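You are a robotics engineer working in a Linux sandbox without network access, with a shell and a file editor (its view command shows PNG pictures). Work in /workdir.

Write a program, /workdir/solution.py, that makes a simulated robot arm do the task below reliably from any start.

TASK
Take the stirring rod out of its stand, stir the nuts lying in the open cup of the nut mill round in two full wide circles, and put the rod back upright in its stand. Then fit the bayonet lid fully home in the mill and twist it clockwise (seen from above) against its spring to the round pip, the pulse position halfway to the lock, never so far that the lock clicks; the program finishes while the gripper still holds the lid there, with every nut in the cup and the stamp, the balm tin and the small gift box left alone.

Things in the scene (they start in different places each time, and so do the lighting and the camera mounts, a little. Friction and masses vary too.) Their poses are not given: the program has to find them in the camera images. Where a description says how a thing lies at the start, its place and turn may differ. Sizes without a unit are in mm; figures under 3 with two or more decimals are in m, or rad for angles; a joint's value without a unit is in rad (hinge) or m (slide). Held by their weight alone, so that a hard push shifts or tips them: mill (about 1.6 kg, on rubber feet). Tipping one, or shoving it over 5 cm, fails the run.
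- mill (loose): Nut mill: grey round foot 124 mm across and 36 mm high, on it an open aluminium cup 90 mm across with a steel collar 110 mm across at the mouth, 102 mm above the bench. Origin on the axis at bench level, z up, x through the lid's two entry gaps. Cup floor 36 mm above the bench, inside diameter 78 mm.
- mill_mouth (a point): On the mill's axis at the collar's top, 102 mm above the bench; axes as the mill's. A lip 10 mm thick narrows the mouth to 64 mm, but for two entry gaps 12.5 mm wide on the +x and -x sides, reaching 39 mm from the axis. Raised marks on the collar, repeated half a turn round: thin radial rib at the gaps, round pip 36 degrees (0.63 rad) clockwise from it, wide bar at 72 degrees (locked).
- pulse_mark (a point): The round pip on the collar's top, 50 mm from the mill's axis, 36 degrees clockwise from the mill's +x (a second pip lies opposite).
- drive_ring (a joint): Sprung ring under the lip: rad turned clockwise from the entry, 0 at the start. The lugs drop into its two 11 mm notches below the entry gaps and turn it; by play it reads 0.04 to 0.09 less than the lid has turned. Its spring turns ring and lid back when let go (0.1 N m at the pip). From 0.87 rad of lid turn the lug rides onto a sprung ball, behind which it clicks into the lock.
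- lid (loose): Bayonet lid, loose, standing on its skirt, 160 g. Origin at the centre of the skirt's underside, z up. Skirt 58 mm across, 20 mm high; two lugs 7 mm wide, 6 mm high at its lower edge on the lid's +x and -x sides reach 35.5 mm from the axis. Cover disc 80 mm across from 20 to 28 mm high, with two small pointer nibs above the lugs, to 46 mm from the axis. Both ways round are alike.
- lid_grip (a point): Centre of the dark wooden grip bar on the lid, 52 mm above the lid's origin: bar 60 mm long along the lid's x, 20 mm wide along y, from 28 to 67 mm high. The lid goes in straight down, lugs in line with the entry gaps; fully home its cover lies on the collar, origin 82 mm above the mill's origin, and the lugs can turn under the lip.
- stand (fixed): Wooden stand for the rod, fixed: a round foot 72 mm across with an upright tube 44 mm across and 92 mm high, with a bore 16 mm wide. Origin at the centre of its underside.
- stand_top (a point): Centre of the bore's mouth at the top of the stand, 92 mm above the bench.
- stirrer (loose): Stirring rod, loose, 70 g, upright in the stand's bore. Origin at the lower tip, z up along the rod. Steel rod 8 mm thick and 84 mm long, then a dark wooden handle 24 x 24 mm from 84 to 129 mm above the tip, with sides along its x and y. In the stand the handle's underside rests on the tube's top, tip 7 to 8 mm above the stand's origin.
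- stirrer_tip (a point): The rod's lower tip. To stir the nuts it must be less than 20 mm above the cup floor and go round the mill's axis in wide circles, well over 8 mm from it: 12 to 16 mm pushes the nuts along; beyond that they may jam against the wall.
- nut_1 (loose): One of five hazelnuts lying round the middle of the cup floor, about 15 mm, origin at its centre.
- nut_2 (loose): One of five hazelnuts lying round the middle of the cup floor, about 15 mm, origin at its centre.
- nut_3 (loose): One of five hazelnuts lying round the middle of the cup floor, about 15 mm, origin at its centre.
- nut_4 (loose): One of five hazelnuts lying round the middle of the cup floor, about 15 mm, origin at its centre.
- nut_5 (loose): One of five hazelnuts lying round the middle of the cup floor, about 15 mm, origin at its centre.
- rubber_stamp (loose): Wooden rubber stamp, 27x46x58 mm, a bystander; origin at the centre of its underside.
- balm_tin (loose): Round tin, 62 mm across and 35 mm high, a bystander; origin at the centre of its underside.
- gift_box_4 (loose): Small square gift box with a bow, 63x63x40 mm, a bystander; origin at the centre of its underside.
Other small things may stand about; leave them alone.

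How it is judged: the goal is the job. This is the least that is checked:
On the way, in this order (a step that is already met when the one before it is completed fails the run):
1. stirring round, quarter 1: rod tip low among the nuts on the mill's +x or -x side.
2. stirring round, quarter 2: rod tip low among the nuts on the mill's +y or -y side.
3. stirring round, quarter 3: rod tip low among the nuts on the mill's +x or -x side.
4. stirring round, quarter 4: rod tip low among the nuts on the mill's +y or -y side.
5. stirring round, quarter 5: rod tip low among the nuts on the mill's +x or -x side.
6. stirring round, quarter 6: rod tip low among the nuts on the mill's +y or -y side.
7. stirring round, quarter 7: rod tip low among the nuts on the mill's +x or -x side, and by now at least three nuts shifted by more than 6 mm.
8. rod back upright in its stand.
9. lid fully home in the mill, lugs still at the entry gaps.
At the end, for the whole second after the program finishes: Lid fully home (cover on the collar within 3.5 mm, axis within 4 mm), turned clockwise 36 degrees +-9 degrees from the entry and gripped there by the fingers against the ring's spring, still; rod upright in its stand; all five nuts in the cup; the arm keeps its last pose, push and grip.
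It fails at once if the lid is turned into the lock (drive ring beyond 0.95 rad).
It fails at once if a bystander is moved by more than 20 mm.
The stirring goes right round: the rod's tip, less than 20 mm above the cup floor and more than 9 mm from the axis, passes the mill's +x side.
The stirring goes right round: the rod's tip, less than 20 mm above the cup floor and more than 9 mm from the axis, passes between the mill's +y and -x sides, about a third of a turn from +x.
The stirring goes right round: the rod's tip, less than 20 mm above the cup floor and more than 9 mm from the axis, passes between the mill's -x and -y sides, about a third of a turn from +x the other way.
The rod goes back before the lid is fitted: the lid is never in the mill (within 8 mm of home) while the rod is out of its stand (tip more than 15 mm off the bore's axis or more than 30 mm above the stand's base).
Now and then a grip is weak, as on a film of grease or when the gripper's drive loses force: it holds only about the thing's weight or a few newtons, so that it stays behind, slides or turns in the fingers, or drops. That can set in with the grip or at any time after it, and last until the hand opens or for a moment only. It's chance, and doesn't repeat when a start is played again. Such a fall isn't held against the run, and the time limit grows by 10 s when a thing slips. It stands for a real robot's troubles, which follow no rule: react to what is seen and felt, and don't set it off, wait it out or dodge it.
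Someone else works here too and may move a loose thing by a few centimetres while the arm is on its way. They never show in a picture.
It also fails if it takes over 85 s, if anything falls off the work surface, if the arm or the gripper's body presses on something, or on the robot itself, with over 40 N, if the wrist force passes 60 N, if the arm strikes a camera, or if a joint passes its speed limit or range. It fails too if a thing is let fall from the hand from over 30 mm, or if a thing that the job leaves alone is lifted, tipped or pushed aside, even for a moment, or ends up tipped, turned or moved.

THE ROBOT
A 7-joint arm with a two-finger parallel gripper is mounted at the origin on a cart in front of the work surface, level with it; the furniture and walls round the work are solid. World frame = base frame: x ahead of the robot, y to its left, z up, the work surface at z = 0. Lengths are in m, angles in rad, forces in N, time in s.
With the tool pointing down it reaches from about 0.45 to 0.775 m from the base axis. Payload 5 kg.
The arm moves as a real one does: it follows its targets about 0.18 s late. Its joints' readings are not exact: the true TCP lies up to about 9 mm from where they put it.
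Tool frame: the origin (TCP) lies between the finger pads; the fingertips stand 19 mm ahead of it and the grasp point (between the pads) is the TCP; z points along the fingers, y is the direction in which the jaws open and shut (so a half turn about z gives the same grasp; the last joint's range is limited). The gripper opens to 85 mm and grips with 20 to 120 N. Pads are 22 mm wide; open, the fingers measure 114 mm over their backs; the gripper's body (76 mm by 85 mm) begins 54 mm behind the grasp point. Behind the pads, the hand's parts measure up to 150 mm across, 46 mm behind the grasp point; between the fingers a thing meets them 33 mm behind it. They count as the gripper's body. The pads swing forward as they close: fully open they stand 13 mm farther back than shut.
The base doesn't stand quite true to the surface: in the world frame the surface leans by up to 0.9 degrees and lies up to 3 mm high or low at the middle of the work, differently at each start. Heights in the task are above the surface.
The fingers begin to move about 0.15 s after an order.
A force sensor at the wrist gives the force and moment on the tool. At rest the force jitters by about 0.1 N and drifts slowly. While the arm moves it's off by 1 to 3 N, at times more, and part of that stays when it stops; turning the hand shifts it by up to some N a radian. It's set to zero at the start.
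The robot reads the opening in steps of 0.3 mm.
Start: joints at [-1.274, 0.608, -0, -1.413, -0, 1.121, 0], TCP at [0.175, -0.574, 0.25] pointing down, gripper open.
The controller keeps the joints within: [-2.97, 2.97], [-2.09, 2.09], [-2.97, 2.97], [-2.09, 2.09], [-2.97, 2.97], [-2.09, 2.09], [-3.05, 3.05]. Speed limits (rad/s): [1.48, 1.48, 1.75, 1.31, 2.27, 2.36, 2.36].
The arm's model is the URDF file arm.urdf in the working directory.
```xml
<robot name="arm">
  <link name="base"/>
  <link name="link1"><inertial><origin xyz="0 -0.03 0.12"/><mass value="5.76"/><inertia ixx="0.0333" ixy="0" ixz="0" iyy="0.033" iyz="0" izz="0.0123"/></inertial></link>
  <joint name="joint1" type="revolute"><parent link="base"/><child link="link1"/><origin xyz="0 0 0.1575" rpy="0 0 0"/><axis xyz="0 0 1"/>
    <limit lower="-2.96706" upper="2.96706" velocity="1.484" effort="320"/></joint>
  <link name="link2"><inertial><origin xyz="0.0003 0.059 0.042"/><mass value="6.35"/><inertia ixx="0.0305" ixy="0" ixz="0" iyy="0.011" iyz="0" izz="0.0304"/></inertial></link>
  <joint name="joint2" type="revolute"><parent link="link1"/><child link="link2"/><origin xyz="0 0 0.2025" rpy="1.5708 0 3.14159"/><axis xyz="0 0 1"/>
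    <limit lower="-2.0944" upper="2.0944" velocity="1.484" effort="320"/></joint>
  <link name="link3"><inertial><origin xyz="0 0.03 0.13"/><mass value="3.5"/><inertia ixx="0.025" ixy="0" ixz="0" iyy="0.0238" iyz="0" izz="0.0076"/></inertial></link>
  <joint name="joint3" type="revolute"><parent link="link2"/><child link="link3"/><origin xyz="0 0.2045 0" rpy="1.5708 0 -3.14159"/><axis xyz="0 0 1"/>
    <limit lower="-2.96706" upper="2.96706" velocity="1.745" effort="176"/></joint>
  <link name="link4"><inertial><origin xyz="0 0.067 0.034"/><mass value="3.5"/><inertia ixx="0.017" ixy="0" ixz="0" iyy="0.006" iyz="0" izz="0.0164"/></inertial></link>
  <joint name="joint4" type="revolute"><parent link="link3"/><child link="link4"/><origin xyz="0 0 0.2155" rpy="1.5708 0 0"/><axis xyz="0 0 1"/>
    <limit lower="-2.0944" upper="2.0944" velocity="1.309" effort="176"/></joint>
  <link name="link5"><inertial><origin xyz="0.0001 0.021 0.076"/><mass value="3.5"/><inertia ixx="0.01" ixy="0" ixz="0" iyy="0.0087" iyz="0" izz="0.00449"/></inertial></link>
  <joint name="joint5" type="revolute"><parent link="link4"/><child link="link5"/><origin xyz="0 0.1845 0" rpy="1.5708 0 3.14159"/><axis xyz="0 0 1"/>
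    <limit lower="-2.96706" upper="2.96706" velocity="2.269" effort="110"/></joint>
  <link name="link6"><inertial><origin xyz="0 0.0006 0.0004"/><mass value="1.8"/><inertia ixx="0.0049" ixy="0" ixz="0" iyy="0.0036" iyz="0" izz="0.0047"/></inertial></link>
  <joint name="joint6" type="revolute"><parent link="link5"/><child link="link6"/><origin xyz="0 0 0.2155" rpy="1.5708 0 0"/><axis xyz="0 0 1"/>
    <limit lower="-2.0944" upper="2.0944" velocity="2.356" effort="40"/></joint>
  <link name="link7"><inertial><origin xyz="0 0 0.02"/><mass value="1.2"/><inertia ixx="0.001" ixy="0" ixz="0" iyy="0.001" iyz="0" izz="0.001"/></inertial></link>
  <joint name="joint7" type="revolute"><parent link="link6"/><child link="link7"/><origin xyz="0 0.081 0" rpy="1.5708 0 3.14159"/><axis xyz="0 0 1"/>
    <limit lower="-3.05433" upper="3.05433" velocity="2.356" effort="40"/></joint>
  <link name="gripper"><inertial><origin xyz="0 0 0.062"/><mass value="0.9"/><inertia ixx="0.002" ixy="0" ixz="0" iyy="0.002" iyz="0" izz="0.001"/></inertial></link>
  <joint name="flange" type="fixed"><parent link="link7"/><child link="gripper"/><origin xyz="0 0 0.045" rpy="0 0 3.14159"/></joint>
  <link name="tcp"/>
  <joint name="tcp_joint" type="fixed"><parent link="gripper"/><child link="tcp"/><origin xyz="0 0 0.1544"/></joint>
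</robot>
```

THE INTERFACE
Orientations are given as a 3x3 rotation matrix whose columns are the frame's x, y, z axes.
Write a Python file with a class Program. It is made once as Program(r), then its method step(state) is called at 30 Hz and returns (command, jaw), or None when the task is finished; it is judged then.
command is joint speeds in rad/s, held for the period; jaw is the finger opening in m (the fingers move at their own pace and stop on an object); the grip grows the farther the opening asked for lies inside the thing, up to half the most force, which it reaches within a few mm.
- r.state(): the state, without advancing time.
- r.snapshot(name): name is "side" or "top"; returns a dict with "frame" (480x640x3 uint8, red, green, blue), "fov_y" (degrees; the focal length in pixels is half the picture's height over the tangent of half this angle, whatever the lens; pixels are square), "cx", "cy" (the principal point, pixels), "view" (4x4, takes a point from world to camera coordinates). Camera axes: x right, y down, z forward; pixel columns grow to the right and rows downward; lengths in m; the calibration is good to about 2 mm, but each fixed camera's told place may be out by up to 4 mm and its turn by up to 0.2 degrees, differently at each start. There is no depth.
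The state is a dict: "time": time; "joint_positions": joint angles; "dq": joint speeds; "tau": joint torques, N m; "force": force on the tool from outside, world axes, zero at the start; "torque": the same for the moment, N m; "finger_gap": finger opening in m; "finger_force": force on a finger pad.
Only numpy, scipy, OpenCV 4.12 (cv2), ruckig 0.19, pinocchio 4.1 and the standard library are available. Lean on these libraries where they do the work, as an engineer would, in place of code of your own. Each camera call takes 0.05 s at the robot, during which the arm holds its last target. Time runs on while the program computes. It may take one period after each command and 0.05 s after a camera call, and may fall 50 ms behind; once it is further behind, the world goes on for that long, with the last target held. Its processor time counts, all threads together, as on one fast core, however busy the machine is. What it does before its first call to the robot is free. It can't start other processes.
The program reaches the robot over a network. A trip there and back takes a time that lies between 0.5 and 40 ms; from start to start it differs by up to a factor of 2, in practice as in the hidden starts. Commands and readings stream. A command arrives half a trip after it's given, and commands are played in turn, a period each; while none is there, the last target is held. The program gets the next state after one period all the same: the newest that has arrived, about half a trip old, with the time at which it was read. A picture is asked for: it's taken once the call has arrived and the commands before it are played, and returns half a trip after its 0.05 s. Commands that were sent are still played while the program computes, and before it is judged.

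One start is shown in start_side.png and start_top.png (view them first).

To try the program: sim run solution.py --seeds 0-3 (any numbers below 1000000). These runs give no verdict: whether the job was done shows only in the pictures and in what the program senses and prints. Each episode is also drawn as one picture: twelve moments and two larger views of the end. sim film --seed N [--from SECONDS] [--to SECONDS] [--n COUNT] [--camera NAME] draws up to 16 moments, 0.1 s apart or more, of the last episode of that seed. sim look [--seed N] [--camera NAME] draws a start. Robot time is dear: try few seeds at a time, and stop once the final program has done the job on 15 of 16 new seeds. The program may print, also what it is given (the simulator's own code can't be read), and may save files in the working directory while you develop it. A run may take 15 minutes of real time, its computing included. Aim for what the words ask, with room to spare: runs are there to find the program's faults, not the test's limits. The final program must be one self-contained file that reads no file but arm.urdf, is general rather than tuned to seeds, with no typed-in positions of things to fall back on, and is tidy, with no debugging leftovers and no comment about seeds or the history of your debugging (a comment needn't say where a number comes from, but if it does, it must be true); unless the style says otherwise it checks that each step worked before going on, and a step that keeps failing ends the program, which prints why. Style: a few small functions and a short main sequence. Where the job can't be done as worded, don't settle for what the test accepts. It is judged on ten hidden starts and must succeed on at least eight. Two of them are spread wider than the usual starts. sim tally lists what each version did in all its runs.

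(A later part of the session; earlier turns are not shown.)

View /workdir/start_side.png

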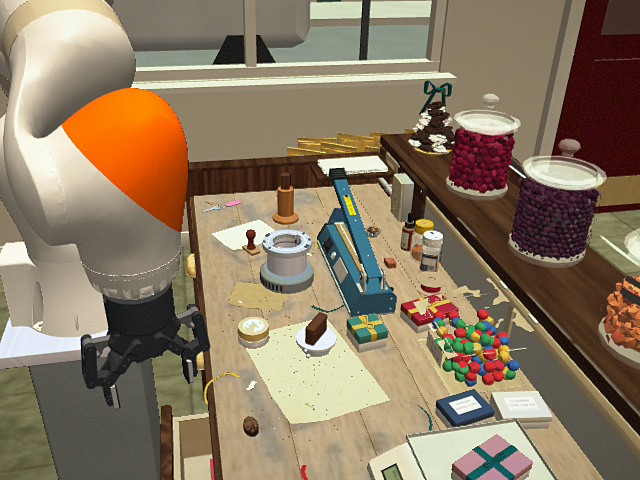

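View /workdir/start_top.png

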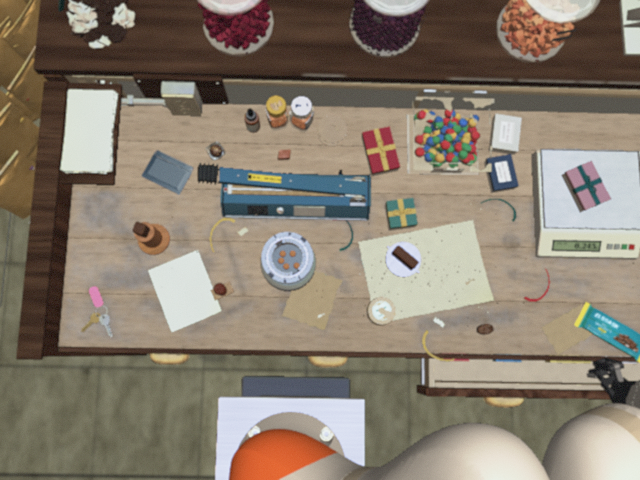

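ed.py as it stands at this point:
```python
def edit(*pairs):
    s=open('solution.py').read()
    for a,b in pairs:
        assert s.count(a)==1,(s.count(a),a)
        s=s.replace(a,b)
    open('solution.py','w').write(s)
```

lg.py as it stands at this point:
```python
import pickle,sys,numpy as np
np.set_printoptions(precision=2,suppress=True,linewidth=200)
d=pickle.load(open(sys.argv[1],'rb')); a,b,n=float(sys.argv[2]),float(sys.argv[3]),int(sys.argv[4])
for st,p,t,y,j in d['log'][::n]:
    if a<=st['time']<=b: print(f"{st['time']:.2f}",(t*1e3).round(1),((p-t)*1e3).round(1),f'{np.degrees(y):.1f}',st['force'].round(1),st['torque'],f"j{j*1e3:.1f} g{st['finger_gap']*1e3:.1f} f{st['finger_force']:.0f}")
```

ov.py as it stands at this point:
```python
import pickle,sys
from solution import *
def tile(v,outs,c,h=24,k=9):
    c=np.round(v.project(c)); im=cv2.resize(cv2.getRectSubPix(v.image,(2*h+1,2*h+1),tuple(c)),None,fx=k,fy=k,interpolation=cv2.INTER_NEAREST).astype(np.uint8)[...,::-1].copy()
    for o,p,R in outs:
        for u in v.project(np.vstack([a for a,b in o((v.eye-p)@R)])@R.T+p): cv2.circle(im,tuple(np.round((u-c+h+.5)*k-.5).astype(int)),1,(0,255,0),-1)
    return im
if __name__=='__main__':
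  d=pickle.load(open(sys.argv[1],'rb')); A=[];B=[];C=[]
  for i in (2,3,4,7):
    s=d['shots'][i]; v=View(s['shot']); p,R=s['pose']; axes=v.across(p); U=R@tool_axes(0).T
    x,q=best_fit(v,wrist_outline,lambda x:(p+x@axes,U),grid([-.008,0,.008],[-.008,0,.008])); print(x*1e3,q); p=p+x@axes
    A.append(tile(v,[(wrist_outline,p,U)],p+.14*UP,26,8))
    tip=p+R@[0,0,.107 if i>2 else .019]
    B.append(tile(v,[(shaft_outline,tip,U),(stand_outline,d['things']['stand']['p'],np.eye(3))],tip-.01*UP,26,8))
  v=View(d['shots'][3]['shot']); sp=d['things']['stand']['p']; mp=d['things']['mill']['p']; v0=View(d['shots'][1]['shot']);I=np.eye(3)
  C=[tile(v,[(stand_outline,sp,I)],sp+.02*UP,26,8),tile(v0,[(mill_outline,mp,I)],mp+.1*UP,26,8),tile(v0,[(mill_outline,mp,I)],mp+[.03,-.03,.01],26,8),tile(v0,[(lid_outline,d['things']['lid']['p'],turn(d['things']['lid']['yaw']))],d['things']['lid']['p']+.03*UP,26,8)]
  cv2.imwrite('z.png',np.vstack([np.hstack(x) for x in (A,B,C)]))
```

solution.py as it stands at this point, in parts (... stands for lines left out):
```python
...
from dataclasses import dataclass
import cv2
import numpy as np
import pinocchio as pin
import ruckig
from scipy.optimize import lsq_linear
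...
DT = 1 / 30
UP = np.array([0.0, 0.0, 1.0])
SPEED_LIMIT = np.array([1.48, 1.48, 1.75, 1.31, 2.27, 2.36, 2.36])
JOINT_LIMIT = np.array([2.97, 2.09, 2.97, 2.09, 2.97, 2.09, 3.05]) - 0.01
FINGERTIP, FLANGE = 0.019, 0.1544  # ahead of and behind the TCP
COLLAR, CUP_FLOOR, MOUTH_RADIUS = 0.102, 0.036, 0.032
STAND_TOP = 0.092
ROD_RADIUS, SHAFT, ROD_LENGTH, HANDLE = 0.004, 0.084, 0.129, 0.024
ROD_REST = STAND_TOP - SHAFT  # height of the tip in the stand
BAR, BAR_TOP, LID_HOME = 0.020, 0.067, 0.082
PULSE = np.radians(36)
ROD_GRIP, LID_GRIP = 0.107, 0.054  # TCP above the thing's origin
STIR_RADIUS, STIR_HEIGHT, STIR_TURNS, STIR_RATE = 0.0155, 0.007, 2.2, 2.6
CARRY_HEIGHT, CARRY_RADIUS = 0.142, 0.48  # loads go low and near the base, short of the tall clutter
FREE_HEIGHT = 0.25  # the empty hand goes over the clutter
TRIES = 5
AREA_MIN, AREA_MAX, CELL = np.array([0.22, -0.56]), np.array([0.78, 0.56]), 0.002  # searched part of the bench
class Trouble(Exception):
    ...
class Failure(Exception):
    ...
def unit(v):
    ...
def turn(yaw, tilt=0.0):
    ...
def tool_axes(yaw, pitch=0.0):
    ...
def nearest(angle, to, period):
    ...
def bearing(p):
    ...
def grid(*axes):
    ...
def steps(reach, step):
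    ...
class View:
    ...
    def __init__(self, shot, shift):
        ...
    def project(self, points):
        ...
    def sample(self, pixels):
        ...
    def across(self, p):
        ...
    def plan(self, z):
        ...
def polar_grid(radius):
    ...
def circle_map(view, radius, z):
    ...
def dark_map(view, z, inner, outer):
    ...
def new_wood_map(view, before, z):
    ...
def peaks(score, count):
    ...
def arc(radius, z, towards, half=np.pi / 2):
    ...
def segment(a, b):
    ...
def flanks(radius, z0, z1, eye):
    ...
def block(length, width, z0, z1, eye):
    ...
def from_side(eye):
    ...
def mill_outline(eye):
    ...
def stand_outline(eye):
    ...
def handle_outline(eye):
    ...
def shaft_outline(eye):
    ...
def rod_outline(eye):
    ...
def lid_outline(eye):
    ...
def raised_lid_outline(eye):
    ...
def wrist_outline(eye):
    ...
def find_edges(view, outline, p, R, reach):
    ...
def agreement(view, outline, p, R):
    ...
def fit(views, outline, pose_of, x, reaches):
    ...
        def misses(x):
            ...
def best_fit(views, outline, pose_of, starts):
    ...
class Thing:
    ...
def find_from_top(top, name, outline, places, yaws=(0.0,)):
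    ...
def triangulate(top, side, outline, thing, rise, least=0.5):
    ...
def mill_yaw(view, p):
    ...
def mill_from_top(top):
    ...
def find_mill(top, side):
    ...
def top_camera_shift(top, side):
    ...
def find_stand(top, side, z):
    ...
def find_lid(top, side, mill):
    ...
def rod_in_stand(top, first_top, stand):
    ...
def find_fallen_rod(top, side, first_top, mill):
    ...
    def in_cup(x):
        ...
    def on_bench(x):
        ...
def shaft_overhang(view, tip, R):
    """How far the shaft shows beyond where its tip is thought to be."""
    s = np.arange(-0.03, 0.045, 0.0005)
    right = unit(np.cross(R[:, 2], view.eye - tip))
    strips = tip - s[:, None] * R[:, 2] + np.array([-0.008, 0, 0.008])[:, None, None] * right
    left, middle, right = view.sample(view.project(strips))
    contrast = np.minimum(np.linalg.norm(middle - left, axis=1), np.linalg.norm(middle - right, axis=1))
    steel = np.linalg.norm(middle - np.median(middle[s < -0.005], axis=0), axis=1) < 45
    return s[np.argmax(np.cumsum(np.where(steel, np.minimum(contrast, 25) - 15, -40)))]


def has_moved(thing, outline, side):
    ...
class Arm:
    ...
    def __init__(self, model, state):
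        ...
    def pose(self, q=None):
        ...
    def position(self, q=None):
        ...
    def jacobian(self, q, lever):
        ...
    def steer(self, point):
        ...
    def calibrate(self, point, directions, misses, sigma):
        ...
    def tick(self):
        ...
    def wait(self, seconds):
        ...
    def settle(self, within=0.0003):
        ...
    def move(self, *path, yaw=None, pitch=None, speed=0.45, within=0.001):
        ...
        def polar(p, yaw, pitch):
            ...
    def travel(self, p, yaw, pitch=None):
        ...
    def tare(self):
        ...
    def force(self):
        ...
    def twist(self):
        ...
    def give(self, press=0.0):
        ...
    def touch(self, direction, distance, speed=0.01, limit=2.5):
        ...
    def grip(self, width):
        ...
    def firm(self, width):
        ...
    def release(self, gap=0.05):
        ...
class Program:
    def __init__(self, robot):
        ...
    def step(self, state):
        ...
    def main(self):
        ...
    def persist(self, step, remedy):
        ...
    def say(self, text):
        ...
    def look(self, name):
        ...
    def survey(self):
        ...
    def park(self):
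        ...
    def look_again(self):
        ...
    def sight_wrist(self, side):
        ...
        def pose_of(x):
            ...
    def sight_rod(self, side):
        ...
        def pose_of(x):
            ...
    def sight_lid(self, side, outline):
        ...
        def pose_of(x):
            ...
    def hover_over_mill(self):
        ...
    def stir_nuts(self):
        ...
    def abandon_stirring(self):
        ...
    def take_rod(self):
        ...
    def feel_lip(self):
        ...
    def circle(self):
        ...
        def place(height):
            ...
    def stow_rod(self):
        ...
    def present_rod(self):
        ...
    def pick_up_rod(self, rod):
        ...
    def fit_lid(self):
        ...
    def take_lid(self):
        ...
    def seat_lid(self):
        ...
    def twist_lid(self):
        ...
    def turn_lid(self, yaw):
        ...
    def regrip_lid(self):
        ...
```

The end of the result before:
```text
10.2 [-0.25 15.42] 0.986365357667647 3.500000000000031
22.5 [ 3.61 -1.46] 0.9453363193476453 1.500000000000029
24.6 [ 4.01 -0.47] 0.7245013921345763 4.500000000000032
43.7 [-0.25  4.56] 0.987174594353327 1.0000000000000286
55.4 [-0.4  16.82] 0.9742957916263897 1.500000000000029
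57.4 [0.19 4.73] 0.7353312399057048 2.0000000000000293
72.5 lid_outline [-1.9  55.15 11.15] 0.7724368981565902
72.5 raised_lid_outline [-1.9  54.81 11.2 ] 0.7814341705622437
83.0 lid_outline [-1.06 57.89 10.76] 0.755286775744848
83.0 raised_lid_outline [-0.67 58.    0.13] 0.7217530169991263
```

```bash
cd /workdir; python - <<'E'
from ed import edit
edit(('''    return s[np.argmax(np.cumsum(np.where(steel, np.minimum(contrast, 25) - 15, -40)))]''','''    end = s[np.argmax(np.cumsum(np.where(steel, np.minimum(contrast, 25) - 15, -40)))]
    return end - 0.0015  # seen from above, the round tip shows a little beyond its end'''))
E
cat solution.py hook.py > dev.py; time sim run dev.py --seeds 4-11
```

```text
seed 4: ran (46.58 s, 0.36 s of it while the program computed)
  peaks (forces smoothed over 0.04 s; joint_speed as a share of its limit): {'wrist_N': 29.72, 'joint_speed': 0.6}
  printed:
       [0.0] lid [-1.   0.2] q0.84
       [2.9] W [-2.8 -1.4] q0.83
       [4.6] hit 6.2 | MISS -5.8
       [10.7] W [-1.  1.] q0.69 | shaft [ 2.2 17.1] q0.98 | over 3.0
       [13.4] hit 12.9
       [15.0] hit 3.3 | MISS -4.2
       [22.9] shaft [2.2 7.5] q0.99 | over -2.0
       [25.0] W [0.8 0.8] q0.70 | shaft [0.8 4.4] q0.74 | over -1.5
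       [27.0] free
       [29.4] hit 6.6
       [33.0] W [-0.2 -0.5] q0.88
       [35.3] free
       [39.9] W [-0.4  0.5] q0.77 | raised_lid [-1.4 54.6 19.6] q0.80
       [43.4] hit 22.9 | lid [-0.6 54.9  2.8] q0.75
     45.2 s  done: holding the lid at the pulse mark
    file runs/r-216.pk
       end F [1.2208 1.1189 0.2626] Mz 0.08834940025467486 rel [ 0.9641 -0.2033 83.3646] mill [ 0.4684  0.0041 -0.0022] -0.5057423497681164 stand [ 0.4888 -0.2349 -0.002 ] lid [ 0.4703  0.2749 -0.0019]
seed 5: ran (48.18 s, 0.48 s of it while the program computed)
  peaks (forces smoothed over 0.04 s; joint_speed as a share of its limit): {'wrist_N': 25.59, 'joint_speed': 0.71}
  printed:
       [0.0] lid [-1.2  6.2] q0.87
       [2.7] W [-3. -2.] q0.91
       [5.0] hit 11.6 | MISS -0.4
       [11.9] W [-2.3  2.6] q0.80 | shaft [-2.1 -3.3] q0.83 | over -0.5
       [13.9] hit 5.9
       [15.5] hit 2.9 | MISS 2.6
       [23.4] shaft [  0.4 -11. ] q0.82 | over 1.5
       [26.0] W [1.6 2.3] q0.82 | shaft [-0.3  4.5] q0.93 | over 2.0
       [28.0] free
       [30.0] hit 3.5
       [34.0] W [-1.  -1.1] q0.89
       [36.3] free
       [41.5] W [0.1 1.6] q0.74 | raised_lid [-3.7 55.5 16.8] q0.73
       [45.0] hit 22.3
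       [45.0] lid [-3.1 55.1  4. ] q0.75
     46.8 s  done: holding the lid at the pulse mark
    file runs/r-227.pk
       end F [-0.114  -1.819   2.1316] Mz 0.07309757243549529 rel [ 0.4673 -0.2457 83.9694] mill [ 0.4355 -0.0723  0.    ] 0.5178909733787456 stand [ 0.4864 -0.4174 -0.0054] lid [0.4901 0.2963 0.006 ]
seed 6: ran (48.6 s, 0.31 s of it while the program computed)
  peaks (forces smoothed over 0.04 s; joint_speed as a share of its limit): {'wrist_N': 27.54, 'joint_speed': 0.71}
  printed:
       [0.0] lid [-0.2 -0.1] q0.84
       [3.8] W [-1.2  2.1] q0.88
       [6.4] hit 14.4 | MISS 2.4
       [12.0] W [0.5 0.4] q0.90 | shaft [1.2 2.3] q0.92 | over -1.0
       [13.7] hit 3.3
       [15.4] hit 3.9 | MISS 5.6
       [23.3] shaft [ 0.6 -3.1] q0.96 | over 0.5
       [25.0] W [ 0.3 -0.7] q0.91 | shaft [ 0.6 -3.6] q0.95 | over 1.0
       [26.9] hit 6.9
       [28.6] free
       [31.2] hit 7.9
       [34.8] W [-0.8  2.7] q0.87
       [37.1] free
       [41.8] W [-0.8  0.9] q0.81 | raised_lid [-1.5 54.8 23.1] q0.82
       [45.4] hit 24.0
       [45.5] lid [-2.6 54.  36.6] q0.84
     47.2 s  done: holding the lid at the pulse mark
    file runs/r-478.pk
       end F [0.9059 2.2236 2.717 ] Mz 0.1203365756578372 rel [-0.9004  0.8291 82.7709] mill [ 0.4575 -0.0861  0.007 ] -0.14776547766405201 stand [0.4052 0.2161 0.0092] lid [ 0.4681 -0.2289  0.0069]
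seed 7: ran (67.68 s, 0.51 s of it while the program computed)
  peaks (forces smoothed over 0.04 s; joint_speed as a share of its limit): {'wrist_N': 29.72, 'joint_speed': 0.72}
  printed:
       [0.0] lid [0.9 5. ] q0.87
       [2.9] W [-5.7  1.9] q0.86
       [5.2] hit 10.7 | MISS -1.3
       [10.5] W [-1.2 -1.1] q0.83 | shaft [ 0.3 -5.1] q0.96 | over 0.5
       [13.0] hit 10.2
       [14.6] hit 3.6 | MISS -1.4
     16.3 s  stir_nuts: the nuts jam
       [18.4] W [0.9 0.4] q0.79 | shaft [ -0.9 -24.7] q0.69 | shaft [ -1. -26.] q0.68 | over 0.5
       [20.4] free
       [22.7] hit 5.7
       [24.3] W [-0.1  0.9] q0.77
       [26.6] hit 11.3 | MISS -0.7
       [31.9] W [-0.6 -0.9] q0.84 | shaft [-2.  -9.1] q0.98 | over 0.0
       [34.3] hit 9.5
       [35.9] hit 3.3 | MISS -0.9
       [43.7] shaft [-0.4 -3.7] q0.92 | over 0.5
       [45.3] W [0.7 0.3] q0.78 | shaft [ -1.  -22.4] q0.70 | over -0.5
       [47.3] free
       [49.6] hit 5.8
       [53.3] W [-1.6 -1.9] q0.87
       [55.6] free
       [60.9] W [0.1 0.2] q0.91 | raised_lid [-1.3 54.1 -4. ] q0.75
       [64.5] hit 23.3
       [64.5] lid [ -0.2  54.  -24.7] q0.83
     66.3 s  done: holding the lid at the pulse mark
    file runs/r-472.pk
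       end F [0.7697 1.3297 5.5327] Mz 0.12878820249731784 rel [ 1.3646  0.0493 83.0503] mill [ 0.4334 -0.032   0.0027] -0.32842724887461383 stand [ 0.3672 -0.2027 -0.0001] lid [0.6052 0.324  0.0073]
seed 8: ran (52.99 s, 0.57 s of it while the program computed)
  peaks (forces smoothed over 0.04 s; joint_speed as a share of its limit): {'wrist_N': 28.74, 'joint_speed': 0.72}; upsets: ['lid was moved 16 mm at 18.8 s']
  printed:
       [0.0] lid [-0.3  0.4] q0.82
       [3.9] W [-3.1 -1.7] q0.85
       [6.3] hit 12.6 | MISS 0.6
       [12.0] W [0.6 1. ] q0.81 | shaft [2.1 8.9] q0.94 | over -1.0
       [14.1] hit 7.2
       [15.8] hit 3.6 | MISS 1.6
       [24.0] shaft [1.  5.7] q0.93 | over 1.0
       [25.9] W [ 0.1 -0.9] q0.88 | shaft [ 0.3 -4.8] q0.91 | over 0.0
       [27.9] free
       [30.3] hit 6.6
     34.0 s  fit_lid: the lid has been moved
       [36.4] lid [-0.1  0.4] q0.83
       [39.0] W [0.4 2.5] q0.84
       [41.4] free
       [46.3] W [0.3 1. ] q0.69 | raised_lid [ -1.6  54.2 -23.3] q0.74
       [49.8] hit 23.3 | lid [-2.9 54.2  0.4] q0.76
     51.6 s  done: holding the lid at the pulse mark
    file runs/r-277.pk
       end F [0.1975 2.7415 0.1753] Mz 0.0970676369599965 rel [-1.2577  0.4154 83.2405] mill [ 0.4291 -0.1089  0.0005] 0.2545506982030983 stand [ 0.4163  0.2403 -0.0002] lid [ 0.4637 -0.2407  0.0008]
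seed 9: ran (54.82 s, 0.67 s of it while the program computed)
  peaks (forces smoothed over 0.04 s; joint_speed as a share of its limit): {'wrist_N': 23.92, 'joint_speed': 0.73}; upsets: ['lid was moved 22 mm at 35.5 s']
  printed:
       [0.0] lid [0.3 1.2] q0.87
       [4.4] W [-9.8 -1.6] q0.95
       [6.7] hit 11.9 | MISS -0.1
       [12.6] W [0.1 0.3] q0.93 | shaft [-1.2 29.3] q0.95 | over -0.5
       [14.5] hit 5.6
       [16.1] hit 3.3 | MISS 3.1
       [24.2] shaft [ 3.5 16.3] q0.98 | over 1.0
       [26.2] W [0. 0.] q0.91 | shaft [ 3.8 30.6] q0.72 | over 0.0
       [28.1] hit 5.6
       [29.8] free
       [32.2] hit 6.4
     36.1 s  fit_lid: the lid has been moved
       [38.5] lid [0.3 1.3] q0.88
       [41.2] W [0.3 1.5] q0.86
       [43.5] free
       [48.0] W [0.1 0.6] q0.92 | raised_lid [ 0.1 54.2  3. ] q0.75
       [51.6] hit 23.4
       [51.7] lid [  1.4  53.7 -25.3] q0.78
     53.4 s  done: holding the lid at the pulse mark
    file runs/r-191.pk
       end F [0.4787 1.3244 3.8726] Mz 0.12358924980440138 rel [ 1.1786  0.4885 83.2805] mill [ 0.4346 -0.0136 -0.0019] 0.33308643538761573 stand [ 0.3602  0.3561 -0.0022] lid [ 0.4805 -0.2331 -0.0006]
seed 10: ran (46.35 s, 0.42 s of it while the program computed)
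  peaks (forces smoothed over 0.04 s; joint_speed as a share of its limit): {'wrist_N': 29.4, 'joint_speed': 0.6}
  printed:
       [0.0] lid [-0.8  2.5] q0.84
       [2.7] W [-4.4  4.3] q0.80
       [4.9] hit 10.0 | MISS -2.0
       [10.7] W [-0.6 -0.6] q0.92 | shaft [0.6 6.3] q0.93 | over 1.0
       [13.2] hit 9.9
       [14.8] hit 3.6 | MISS -1.1
       [22.9] shaft [ 1.1 11.7] q0.87 | over 0.5
       [24.9] W [0.6 0.1] q0.72 | shaft [ 2.2 11. ] q0.82 | over 0.0
       [26.9] free
       [29.2] hit 5.8
       [33.0] W [-1.4  0.1] q0.87
       [35.3] free
       [39.5] W [-1.1  0.5] q0.82 | raised_lid [ 2.3 55.6  4.2] q0.74
       [43.2] hit 24.2
       [43.2] lid [ 1.  55.1 21.7] q0.74
     45.0 s  done: holding the lid at the pulse mark
    file runs/r-373.pk
       end F [1.112  1.8934 5.0089] Mz 0.1285819940616192 rel [-0.9709  0.4676 82.6043] mill [ 0.4337 -0.0451  0.0052] -0.15866347261454194 stand [ 0.4348 -0.295   0.0035] lid [0.4504 0.2487 0.0076]
seed 11: ran (48.0 s, 0.31 s of it while the program computed)
  peaks (forces smoothed over 0.04 s; joint_speed as a share of its limit): {'wrist_N': 30.26, 'joint_speed': 0.6}
  printed:
       [0.0] lid [-0.7 -0.2] q0.69
       [2.7] W [-3.3  4.2] q0.80
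       [5.1] hit 11.6 | MISS -0.4
       [10.6] W [-1.5 -1.5] q0.93 | shaft [ -1.6 -21.6] q0.93 | over 2.5
       [13.4] hit 13.9
       [15.1] hit 3.5 | MISS -5.1
       [22.9] shaft [ -1.9 -19.5] q0.94 | over 2.5
       [24.8] W [0.8 0.5] q0.71 | shaft [1.1 1.7] q0.65 | shaft [1.2 2.8] q0.65 | over -0.5
       [26.8] free
       [29.1] hit 4.9
       [32.8] W [-1.4 -0.8] q0.93
       [35.1] free
       [37.3] FORCE 37 gap 19.5
       [39.4] W [-1.  -0.2] q0.88 | raised_lid [-0.3 55.5  0.8] q0.72
       [43.1] hit 24.3
     43.1 s  twist_lid: the lid is slipping
       [43.1] lid [-0.7 54.5 -6.7] q0.75
     46.6 s  done: holding the lid at the pulse mark
    file runs/r-314.pk
       end F [0.8606 1.7418 5.5007] Mz 0.13119414999548876 rel [ 0.3809  0.5944 82.3182] mill [0.462  0.1101 0.0014] -0.1652021700265056 stand [ 0.3923 -0.1992  0.0016] lid [0.4698 0.3126 0.0014]
seed 4 drawn, picture: /workdir/pics/film_30_4.png
seed 5 drawn, picture: /workdir/pics/film_30_5.png
seed 6 drawn, picture: /workdir/pics/film_30_6.png
seed 7 drawn, picture: /workdir/pics/film_30_7.png
seed 8 drawn, picture: /workdir/pics/film_30_8.png
seed 9 drawn, picture: /workdir/pics/film_30_9.png
seed 10 drawn, picture: /workdir/pics/film_30_10.png
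seed 11 drawn, picture: /workdir/pics/film_30_11.png
8 run

real	3m58.248s
user	0m0.032s
sys	0m0.004s
```

```bash
cd /workdir; python lg.py runs/r-472.pk 15.7 16.5 1; python lg.py runs/r-314.pk 36.9 46.6 8
cat > nuts.py <<'E'
import pickle,sys
from ov import *
T=[]
for f in sys.argv[1:]:
    d=pickle.load(open(f,'rb')); m=d['things']['mill']['p']; tops=[s for s in d['shots'] if s['name']=='top']
    sides=[s for s in d['shots'] if s['name']=='side']
    T.append(np.vstack([tile(View(s['shot'],0.),[],m+.07*UP,28,5) for s in (tops[0],tops[1])]+[tile(View(sides[-1]['shot'],0.),[],m+.115*UP,28,5)]))
cv2.imwrite('z.png',np.hstack(T))
E
python nuts.py runs/r-277.pk runs/r-191.pk runs/r-216.pk runs/r-227.pk runs/r-478.pk runs/r-472.pk
```

View /workdir/z.png

```text
15.71 [429.7 -47.   59.2] [ 6.6 -0.2 -2.5] -18.8 [-0.   0.4 -0.7] [ 0.02  0.01 -0.01] j10.7 g23.5 f59
15.74 [430.6 -47.1  58.9] [ 7.   0.2 -2.7] -18.8 [-0.1 -0.2 -0.9] [0.02 0.   0.01] j10.7 g23.5 f59
15.78 [431.6 -47.2  58.5] [ 7.3  0.7 -2.8] -18.8 [ 0.3  0.1 -0.6] [0.01 0.02 0.  ] j10.7 g23.5 f59
15.81 [432.7 -47.2  58. ] [ 7.4  1.2 -2.9] -18.8 [-0.1 -0.  -0.8] [0.01 0.01 0.02] j10.7 g23.5 f59
15.84 [433.9 -47.2  57.6] [ 7.4  1.9 -3. ] -18.8 [-0.3  0.4 -0.2] [ 0.02 -0.01  0.  ] j10.7 g23.5 f59
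15.88 [435.1 -47.1  57.1] [ 7.4  2.5 -3. ] -18.8 [-0.2  0.3 -0.3] [0.   0.   0.01] j10.7 g23.5 f59
15.91 [436.3 -46.8  56.7] [ 7.2  3.1 -3. ] -18.8 [-0.1  0.2 -0.4] [ 0.01 -0.    0.01] j10.7 g23.5 f59
15.94 [437.5 -46.5  56.2] [ 6.9  3.7 -3. ] -18.8 [-0.8  0.1 -0.4] [ 0.01  0.   -0.01] j10.7 g23.5 f59
15.97 [438.7 -46.1  55.7] [ 6.6  4.3 -3.1] -18.8 [-0.9  0.  -0.3] [-0.01 -0.   -0.01] j10.7 g23.5 f59
16.01 [439.9 -45.6  55.2] [ 6.3  4.8 -3.1] -18.8 [-1.1  0.2 -0.3] [ 0.03 -0.   -0.  ] j10.7 g23.5 f59
16.04 [441.  -45.   54.7] [ 5.8  5.3 -3.1] -18.8 [-0.4 -0.   0.2] [ 0.01 -0.01  0.  ] j10.7 g23.5 f59
16.07 [442.1 -44.3  54.2] [ 5.4  5.8 -3.1] -18.8 [-0.6 -0.5 -0.4] [0.01 0.01 0.01] j10.7 g23.5 f59
16.11 [443.2 -43.5  53.7] [ 4.8  6.3 -3.1] -18.8 [-0.5  0.3 -0.4] [ 0.02 -0.02  0.01] j10.7 g23.5 f59
16.14 [444.1 -42.5  53.2] [ 4.3  6.6 -3.1] -18.8 [-0.4  0.2 -0.3] [ 0.   -0.    0.02] j10.7 g23.5 f59
16.18 [445.  -41.6  52.7] [ 3.7  7.  -1.9] -18.8 [-1.3 -0.1  4.8] [-0.13  0.26  0.01] j10.7 g23.5 f60
16.21 [445.8 -40.6  52.3] [ 3.   7.3 -0.8] -18.8 [-2.1 -1.3 11.9] [-0.26  0.6  -0.01] j10.7 g23.5 f60
16.24 [446.5 -39.6  52. ] [2.4 7.6 0.2] -18.8 [-3.  -1.7 19.1] [-0.35  0.9  -0.  ] j10.7 g23.5 f61
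16.27 [447.2 -38.4  51.8] [1.6 7.8 1.1] -18.8 [-2.9 -0.5 21.5] [-0.25  0.94  0.  ] j10.7 g23.5 f61
16.31 [447.6 -37.2  51.7] [1.2 6.6 1.2] -18.8 [-2.6  0.1 17.1] [ 0.07  0.8  -0.01] j10.7 g23.5 f61
16.34 [448.  -35.9  51.8] [0.8 5.3 1.5] -18.8 [-2.   0.4  8.1] [0.3  0.49 0.01] j10.7 g23.5 f60
16.38 [448.2 -34.6  51.9] [0.6 4.  2.3] -18.8 [-0.6  0.7  0.7] [0.14 0.08 0.01] j10.7 g23.5 f59
16.41 [448.4 -33.6  52.1] [0.4 3.  3.9] -18.8 [ 0.2  0.1 -0.8] [ 0.04 -0.03 -0.  ] j10.7 g23.5 f59
16.44 [448.5 -32.7  52.3] [0.3 2.1 6.6] -18.8 [ 0.1  0.3 -1. ] [ 0.04 -0.02  0.01] j10.7 g23.5 f59
16.48 [448.6 -32.1  52.8] [ 0.2  1.5 10.2] -18.8 [ 0.1 -0.  -1.2] [ 0.03 -0.02 -0.  ] j10.7 g23.5 f59
36.93 [471.6 312.8   1.9] [-0.1 -0.1  1.3] -25.1 [-0.5 -0.4  2.9] [0.06 0.04 0.  ] j7.0 g19.2 f58
37.20 [471.4 312.6  11.2] [ 0.1  0.1 37.1] -25.1 [ 0.8 -0.1 -3. ] [ 0.   -0.01  0.01] j7.0 g19.2 f59
37.47 [471.9 313.   68.4] [-0.4 -0.3 54.1] -25.1 [ 0.1  0.9 -0.8] [ 0.03 -0.01  0.  ] j7.0 g19.5 f29
37.73 [471.8 312.9 128.9] [-8.7 -5.7 14.5] -22.5 [ 0.4 -1.  -0.1] [ 0.05 -0.04 -0.02] j7.0 g19.5 f29
38.00 [451.3 299.4 142.6] [-34.9 -23.2   0.8] -13.9 [ 0.6  1.3 -1.3] [ 0.06 -0.07  0.  ] j7.0 g19.5 f29
38.27 [411.1 272.3 143.5] [ -6.2 -15.4  -0.1] -7.7 [-2.3 -0.  -2.1] [-0.02  0.1   0.01] j7.0 g19.5 f29
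38.53 [412.9 244.8 143.4] [ 22.6 -48.2  -0.1] -8.9 [-1.2  2.4 -0.8] [0.14 0.04 0.01] j7.0 g19.5 f29
38.80 [443.7 176.7 143.4] [ 15.7 -51.2   0. ] -11.0 [ 0.5  0.5 -1. ] [-0.01 -0.06 -0.01] j7.0 g19.5 f29
39.07 [460.2 121.2 143.3] [  1.8 -11.1   0. ] -9.5 [ 0.8 -3.  -0.8] [-0.1  -0.03  0.  ] j7.0 g19.5 f29
39.33 [461.9 110.7 143.3] [ 0.1 -0.6  0. ] -9.5 [ 0.1  0.1 -1.1] [-0.01 -0.02  0.  ] j7.0 g19.5 f29
39.65 [461.  110.4 141.4] [-0.  -0.1 -9.3] -9.5 [-0.1 -0.  -0.5] [ 0.01 -0.01  0.  ] j7.0 g19.5 f29
39.92 [461.2 110.3 123. ] [  0.7  -0.2 -15.4] -9.5 [-1.1 -0.8 -1.8] [ 0.02 -0.02 -0.  ] j7.0 g19.5 f29
40.18 [461.8 110.1 108.5] [ 0.2 -0.  -1.2] -9.5 [-0.1  0.1 -1.8] [ 0.01 -0.01  0.01] j7.0 g19.5 f29
40.45 [462.  110.2 107.4] [-0.  -0.  -1.3] -9.5 [-0.2 -0.  -1.5] [ 0.01  0.01 -0.  ] j7.0 g19.5 f29
40.72 [462.  110.1 105.4] [-0. -0. -2.] -9.5 [ 0.1  0.1 -1.3] [-0.   -0.01  0.01] j7.0 g19.5 f29
40.98 [462.  110.1 102.7] [-0. -0. -2.] -9.5 [ 0.1 -0.1 -1. ] [ 0.02 -0.   -0.02] j7.0 g19.5 f29
41.25 [462.  110.1 100.1] [-0. -0. -2.] -9.5 [ 0.2 -0.2 -1.3] [ 0.02 -0.01 -0.01] j7.0 g19.5 f29
41.52 [462.  110.1  97.4] [-0.  0. -2.] -9.5 [-0.2 -0.1 -1.4] [ 0.02 -0.01  0.01] j7.0 g19.5 f29
41.78 [462.  110.1  94.7] [-0.  0. -2.] -9.5 [ 0.1 -0.2 -1.3] [ 0.01  0.   -0.  ] j7.0 g19.5 f29
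42.05 [462.  110.1  92.1] [-0.  0. -2.] -9.5 [-0.1  0.3 -1.5] [ 0.02 -0.03  0.  ] j7.0 g19.5 f29
42.32 [462.  110.1  89.4] [ 0. -0. -2.] -9.5 [ 0.3 -0.3 -1.2] [-0.   -0.02  0.01] j7.0 g19.5 f29
42.58 [462.  110.1  86.7] [-0.  0. -2.] -9.5 [ 0.1 -0.3 -1.1] [0. 0. 0.] j7.0 g19.5 f29
42.85 [462.  110.1  84.1] [-0.  0. -2.] -9.5 [ 0.  -0.1 -1.4] [ 0.01 -0.01 -0.01] j7.0 g19.5 f29
43.12 [462.  110.1  83.2] [ 0.  -0.   0.1] -9.5 [-0.1  0.1 -1.6] [ 0.02 -0.02 -0.  ] j7.0 g19.5 f28
43.43 [461.7 110.2  84.3] [-0. -0. -0.] -9.5 [-0.2 -0.4 -1.7] [ 0.01 -0.02  0.01] j7.0 g19.5 f28
43.70 [462.4 110.  138.6] [-0.  0.  0.] -9.5 [-0.  -0.6  0.1] [ 0.01 -0.01 -0.02] j36.0 g21.0 f0
43.97 [462.3 110.1 138.3] [-0.3 -0.  -0.9] -9.5 [-0.1 -0.3 -0.1] [ 0.01 -0.02  0.01] j36.0 g36.0 f0
44.23 [462.1 110.1 137.5] [-0.1 -0.  -0.1] -9.5 [ 0.1 -0.2  0. ] [ 0.02 -0.02 -0.  ] j26.0 g36.0 f0
44.50 [462.1 110.1 137.4] [-0.1 -0.  -0. ] -9.5 [-0.3 -0.2 -0. ] [ 0.02 -0.01  0.01] j18.0 g23.5 f0
44.77 [462.1 110.2 137.5] [-0.1 -0.  -0. ] -9.5 [-1.1 -0.3  5.3] [-0.08  0.26 -0.02] j7.3 g19.2 f58
45.03 [462.1 110.1  83.5] [-0.1 -0.  -0. ] -10.3 [-0.3 -0.2  1.7] [-0.04  0.08  0.  ] j7.3 g19.2 f58
45.30 [462.1 110.1  83.5] [-0.1 -0.  -0.1] -16.9 [-0.1 -0.2  2.2] [0.03 0.02 0.02] j7.3 g19.2 f58
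45.57 [462.2 110.2  83.6] [-0.1 -0.1 -0.1] -27.5 [0.3 0.6 3.1] [0.41 0.01 0.07] j7.3 g19.2 f59
45.83 [462.2 110.4  83.6] [-0.2 -0.2 -0.1] -38.0 [-0.1  2.5  2.9] [ 0.85 -0.09  0.12] j7.3 g19.2 f59
46.10 [462.3 110.5  83.6] [-0.3 -0.1 -0.2] -44.6 [0.8 3.  5.4] [ 0.92 -0.26  0.13] j7.3 g19.2 f59
46.37 [462.4 110.7  83.6] [-0.4 -0.1 -0.2] -45.5 [0.6 2.2 5.5] [ 0.81 -0.31  0.15] j7.3 g19.2 f59
```

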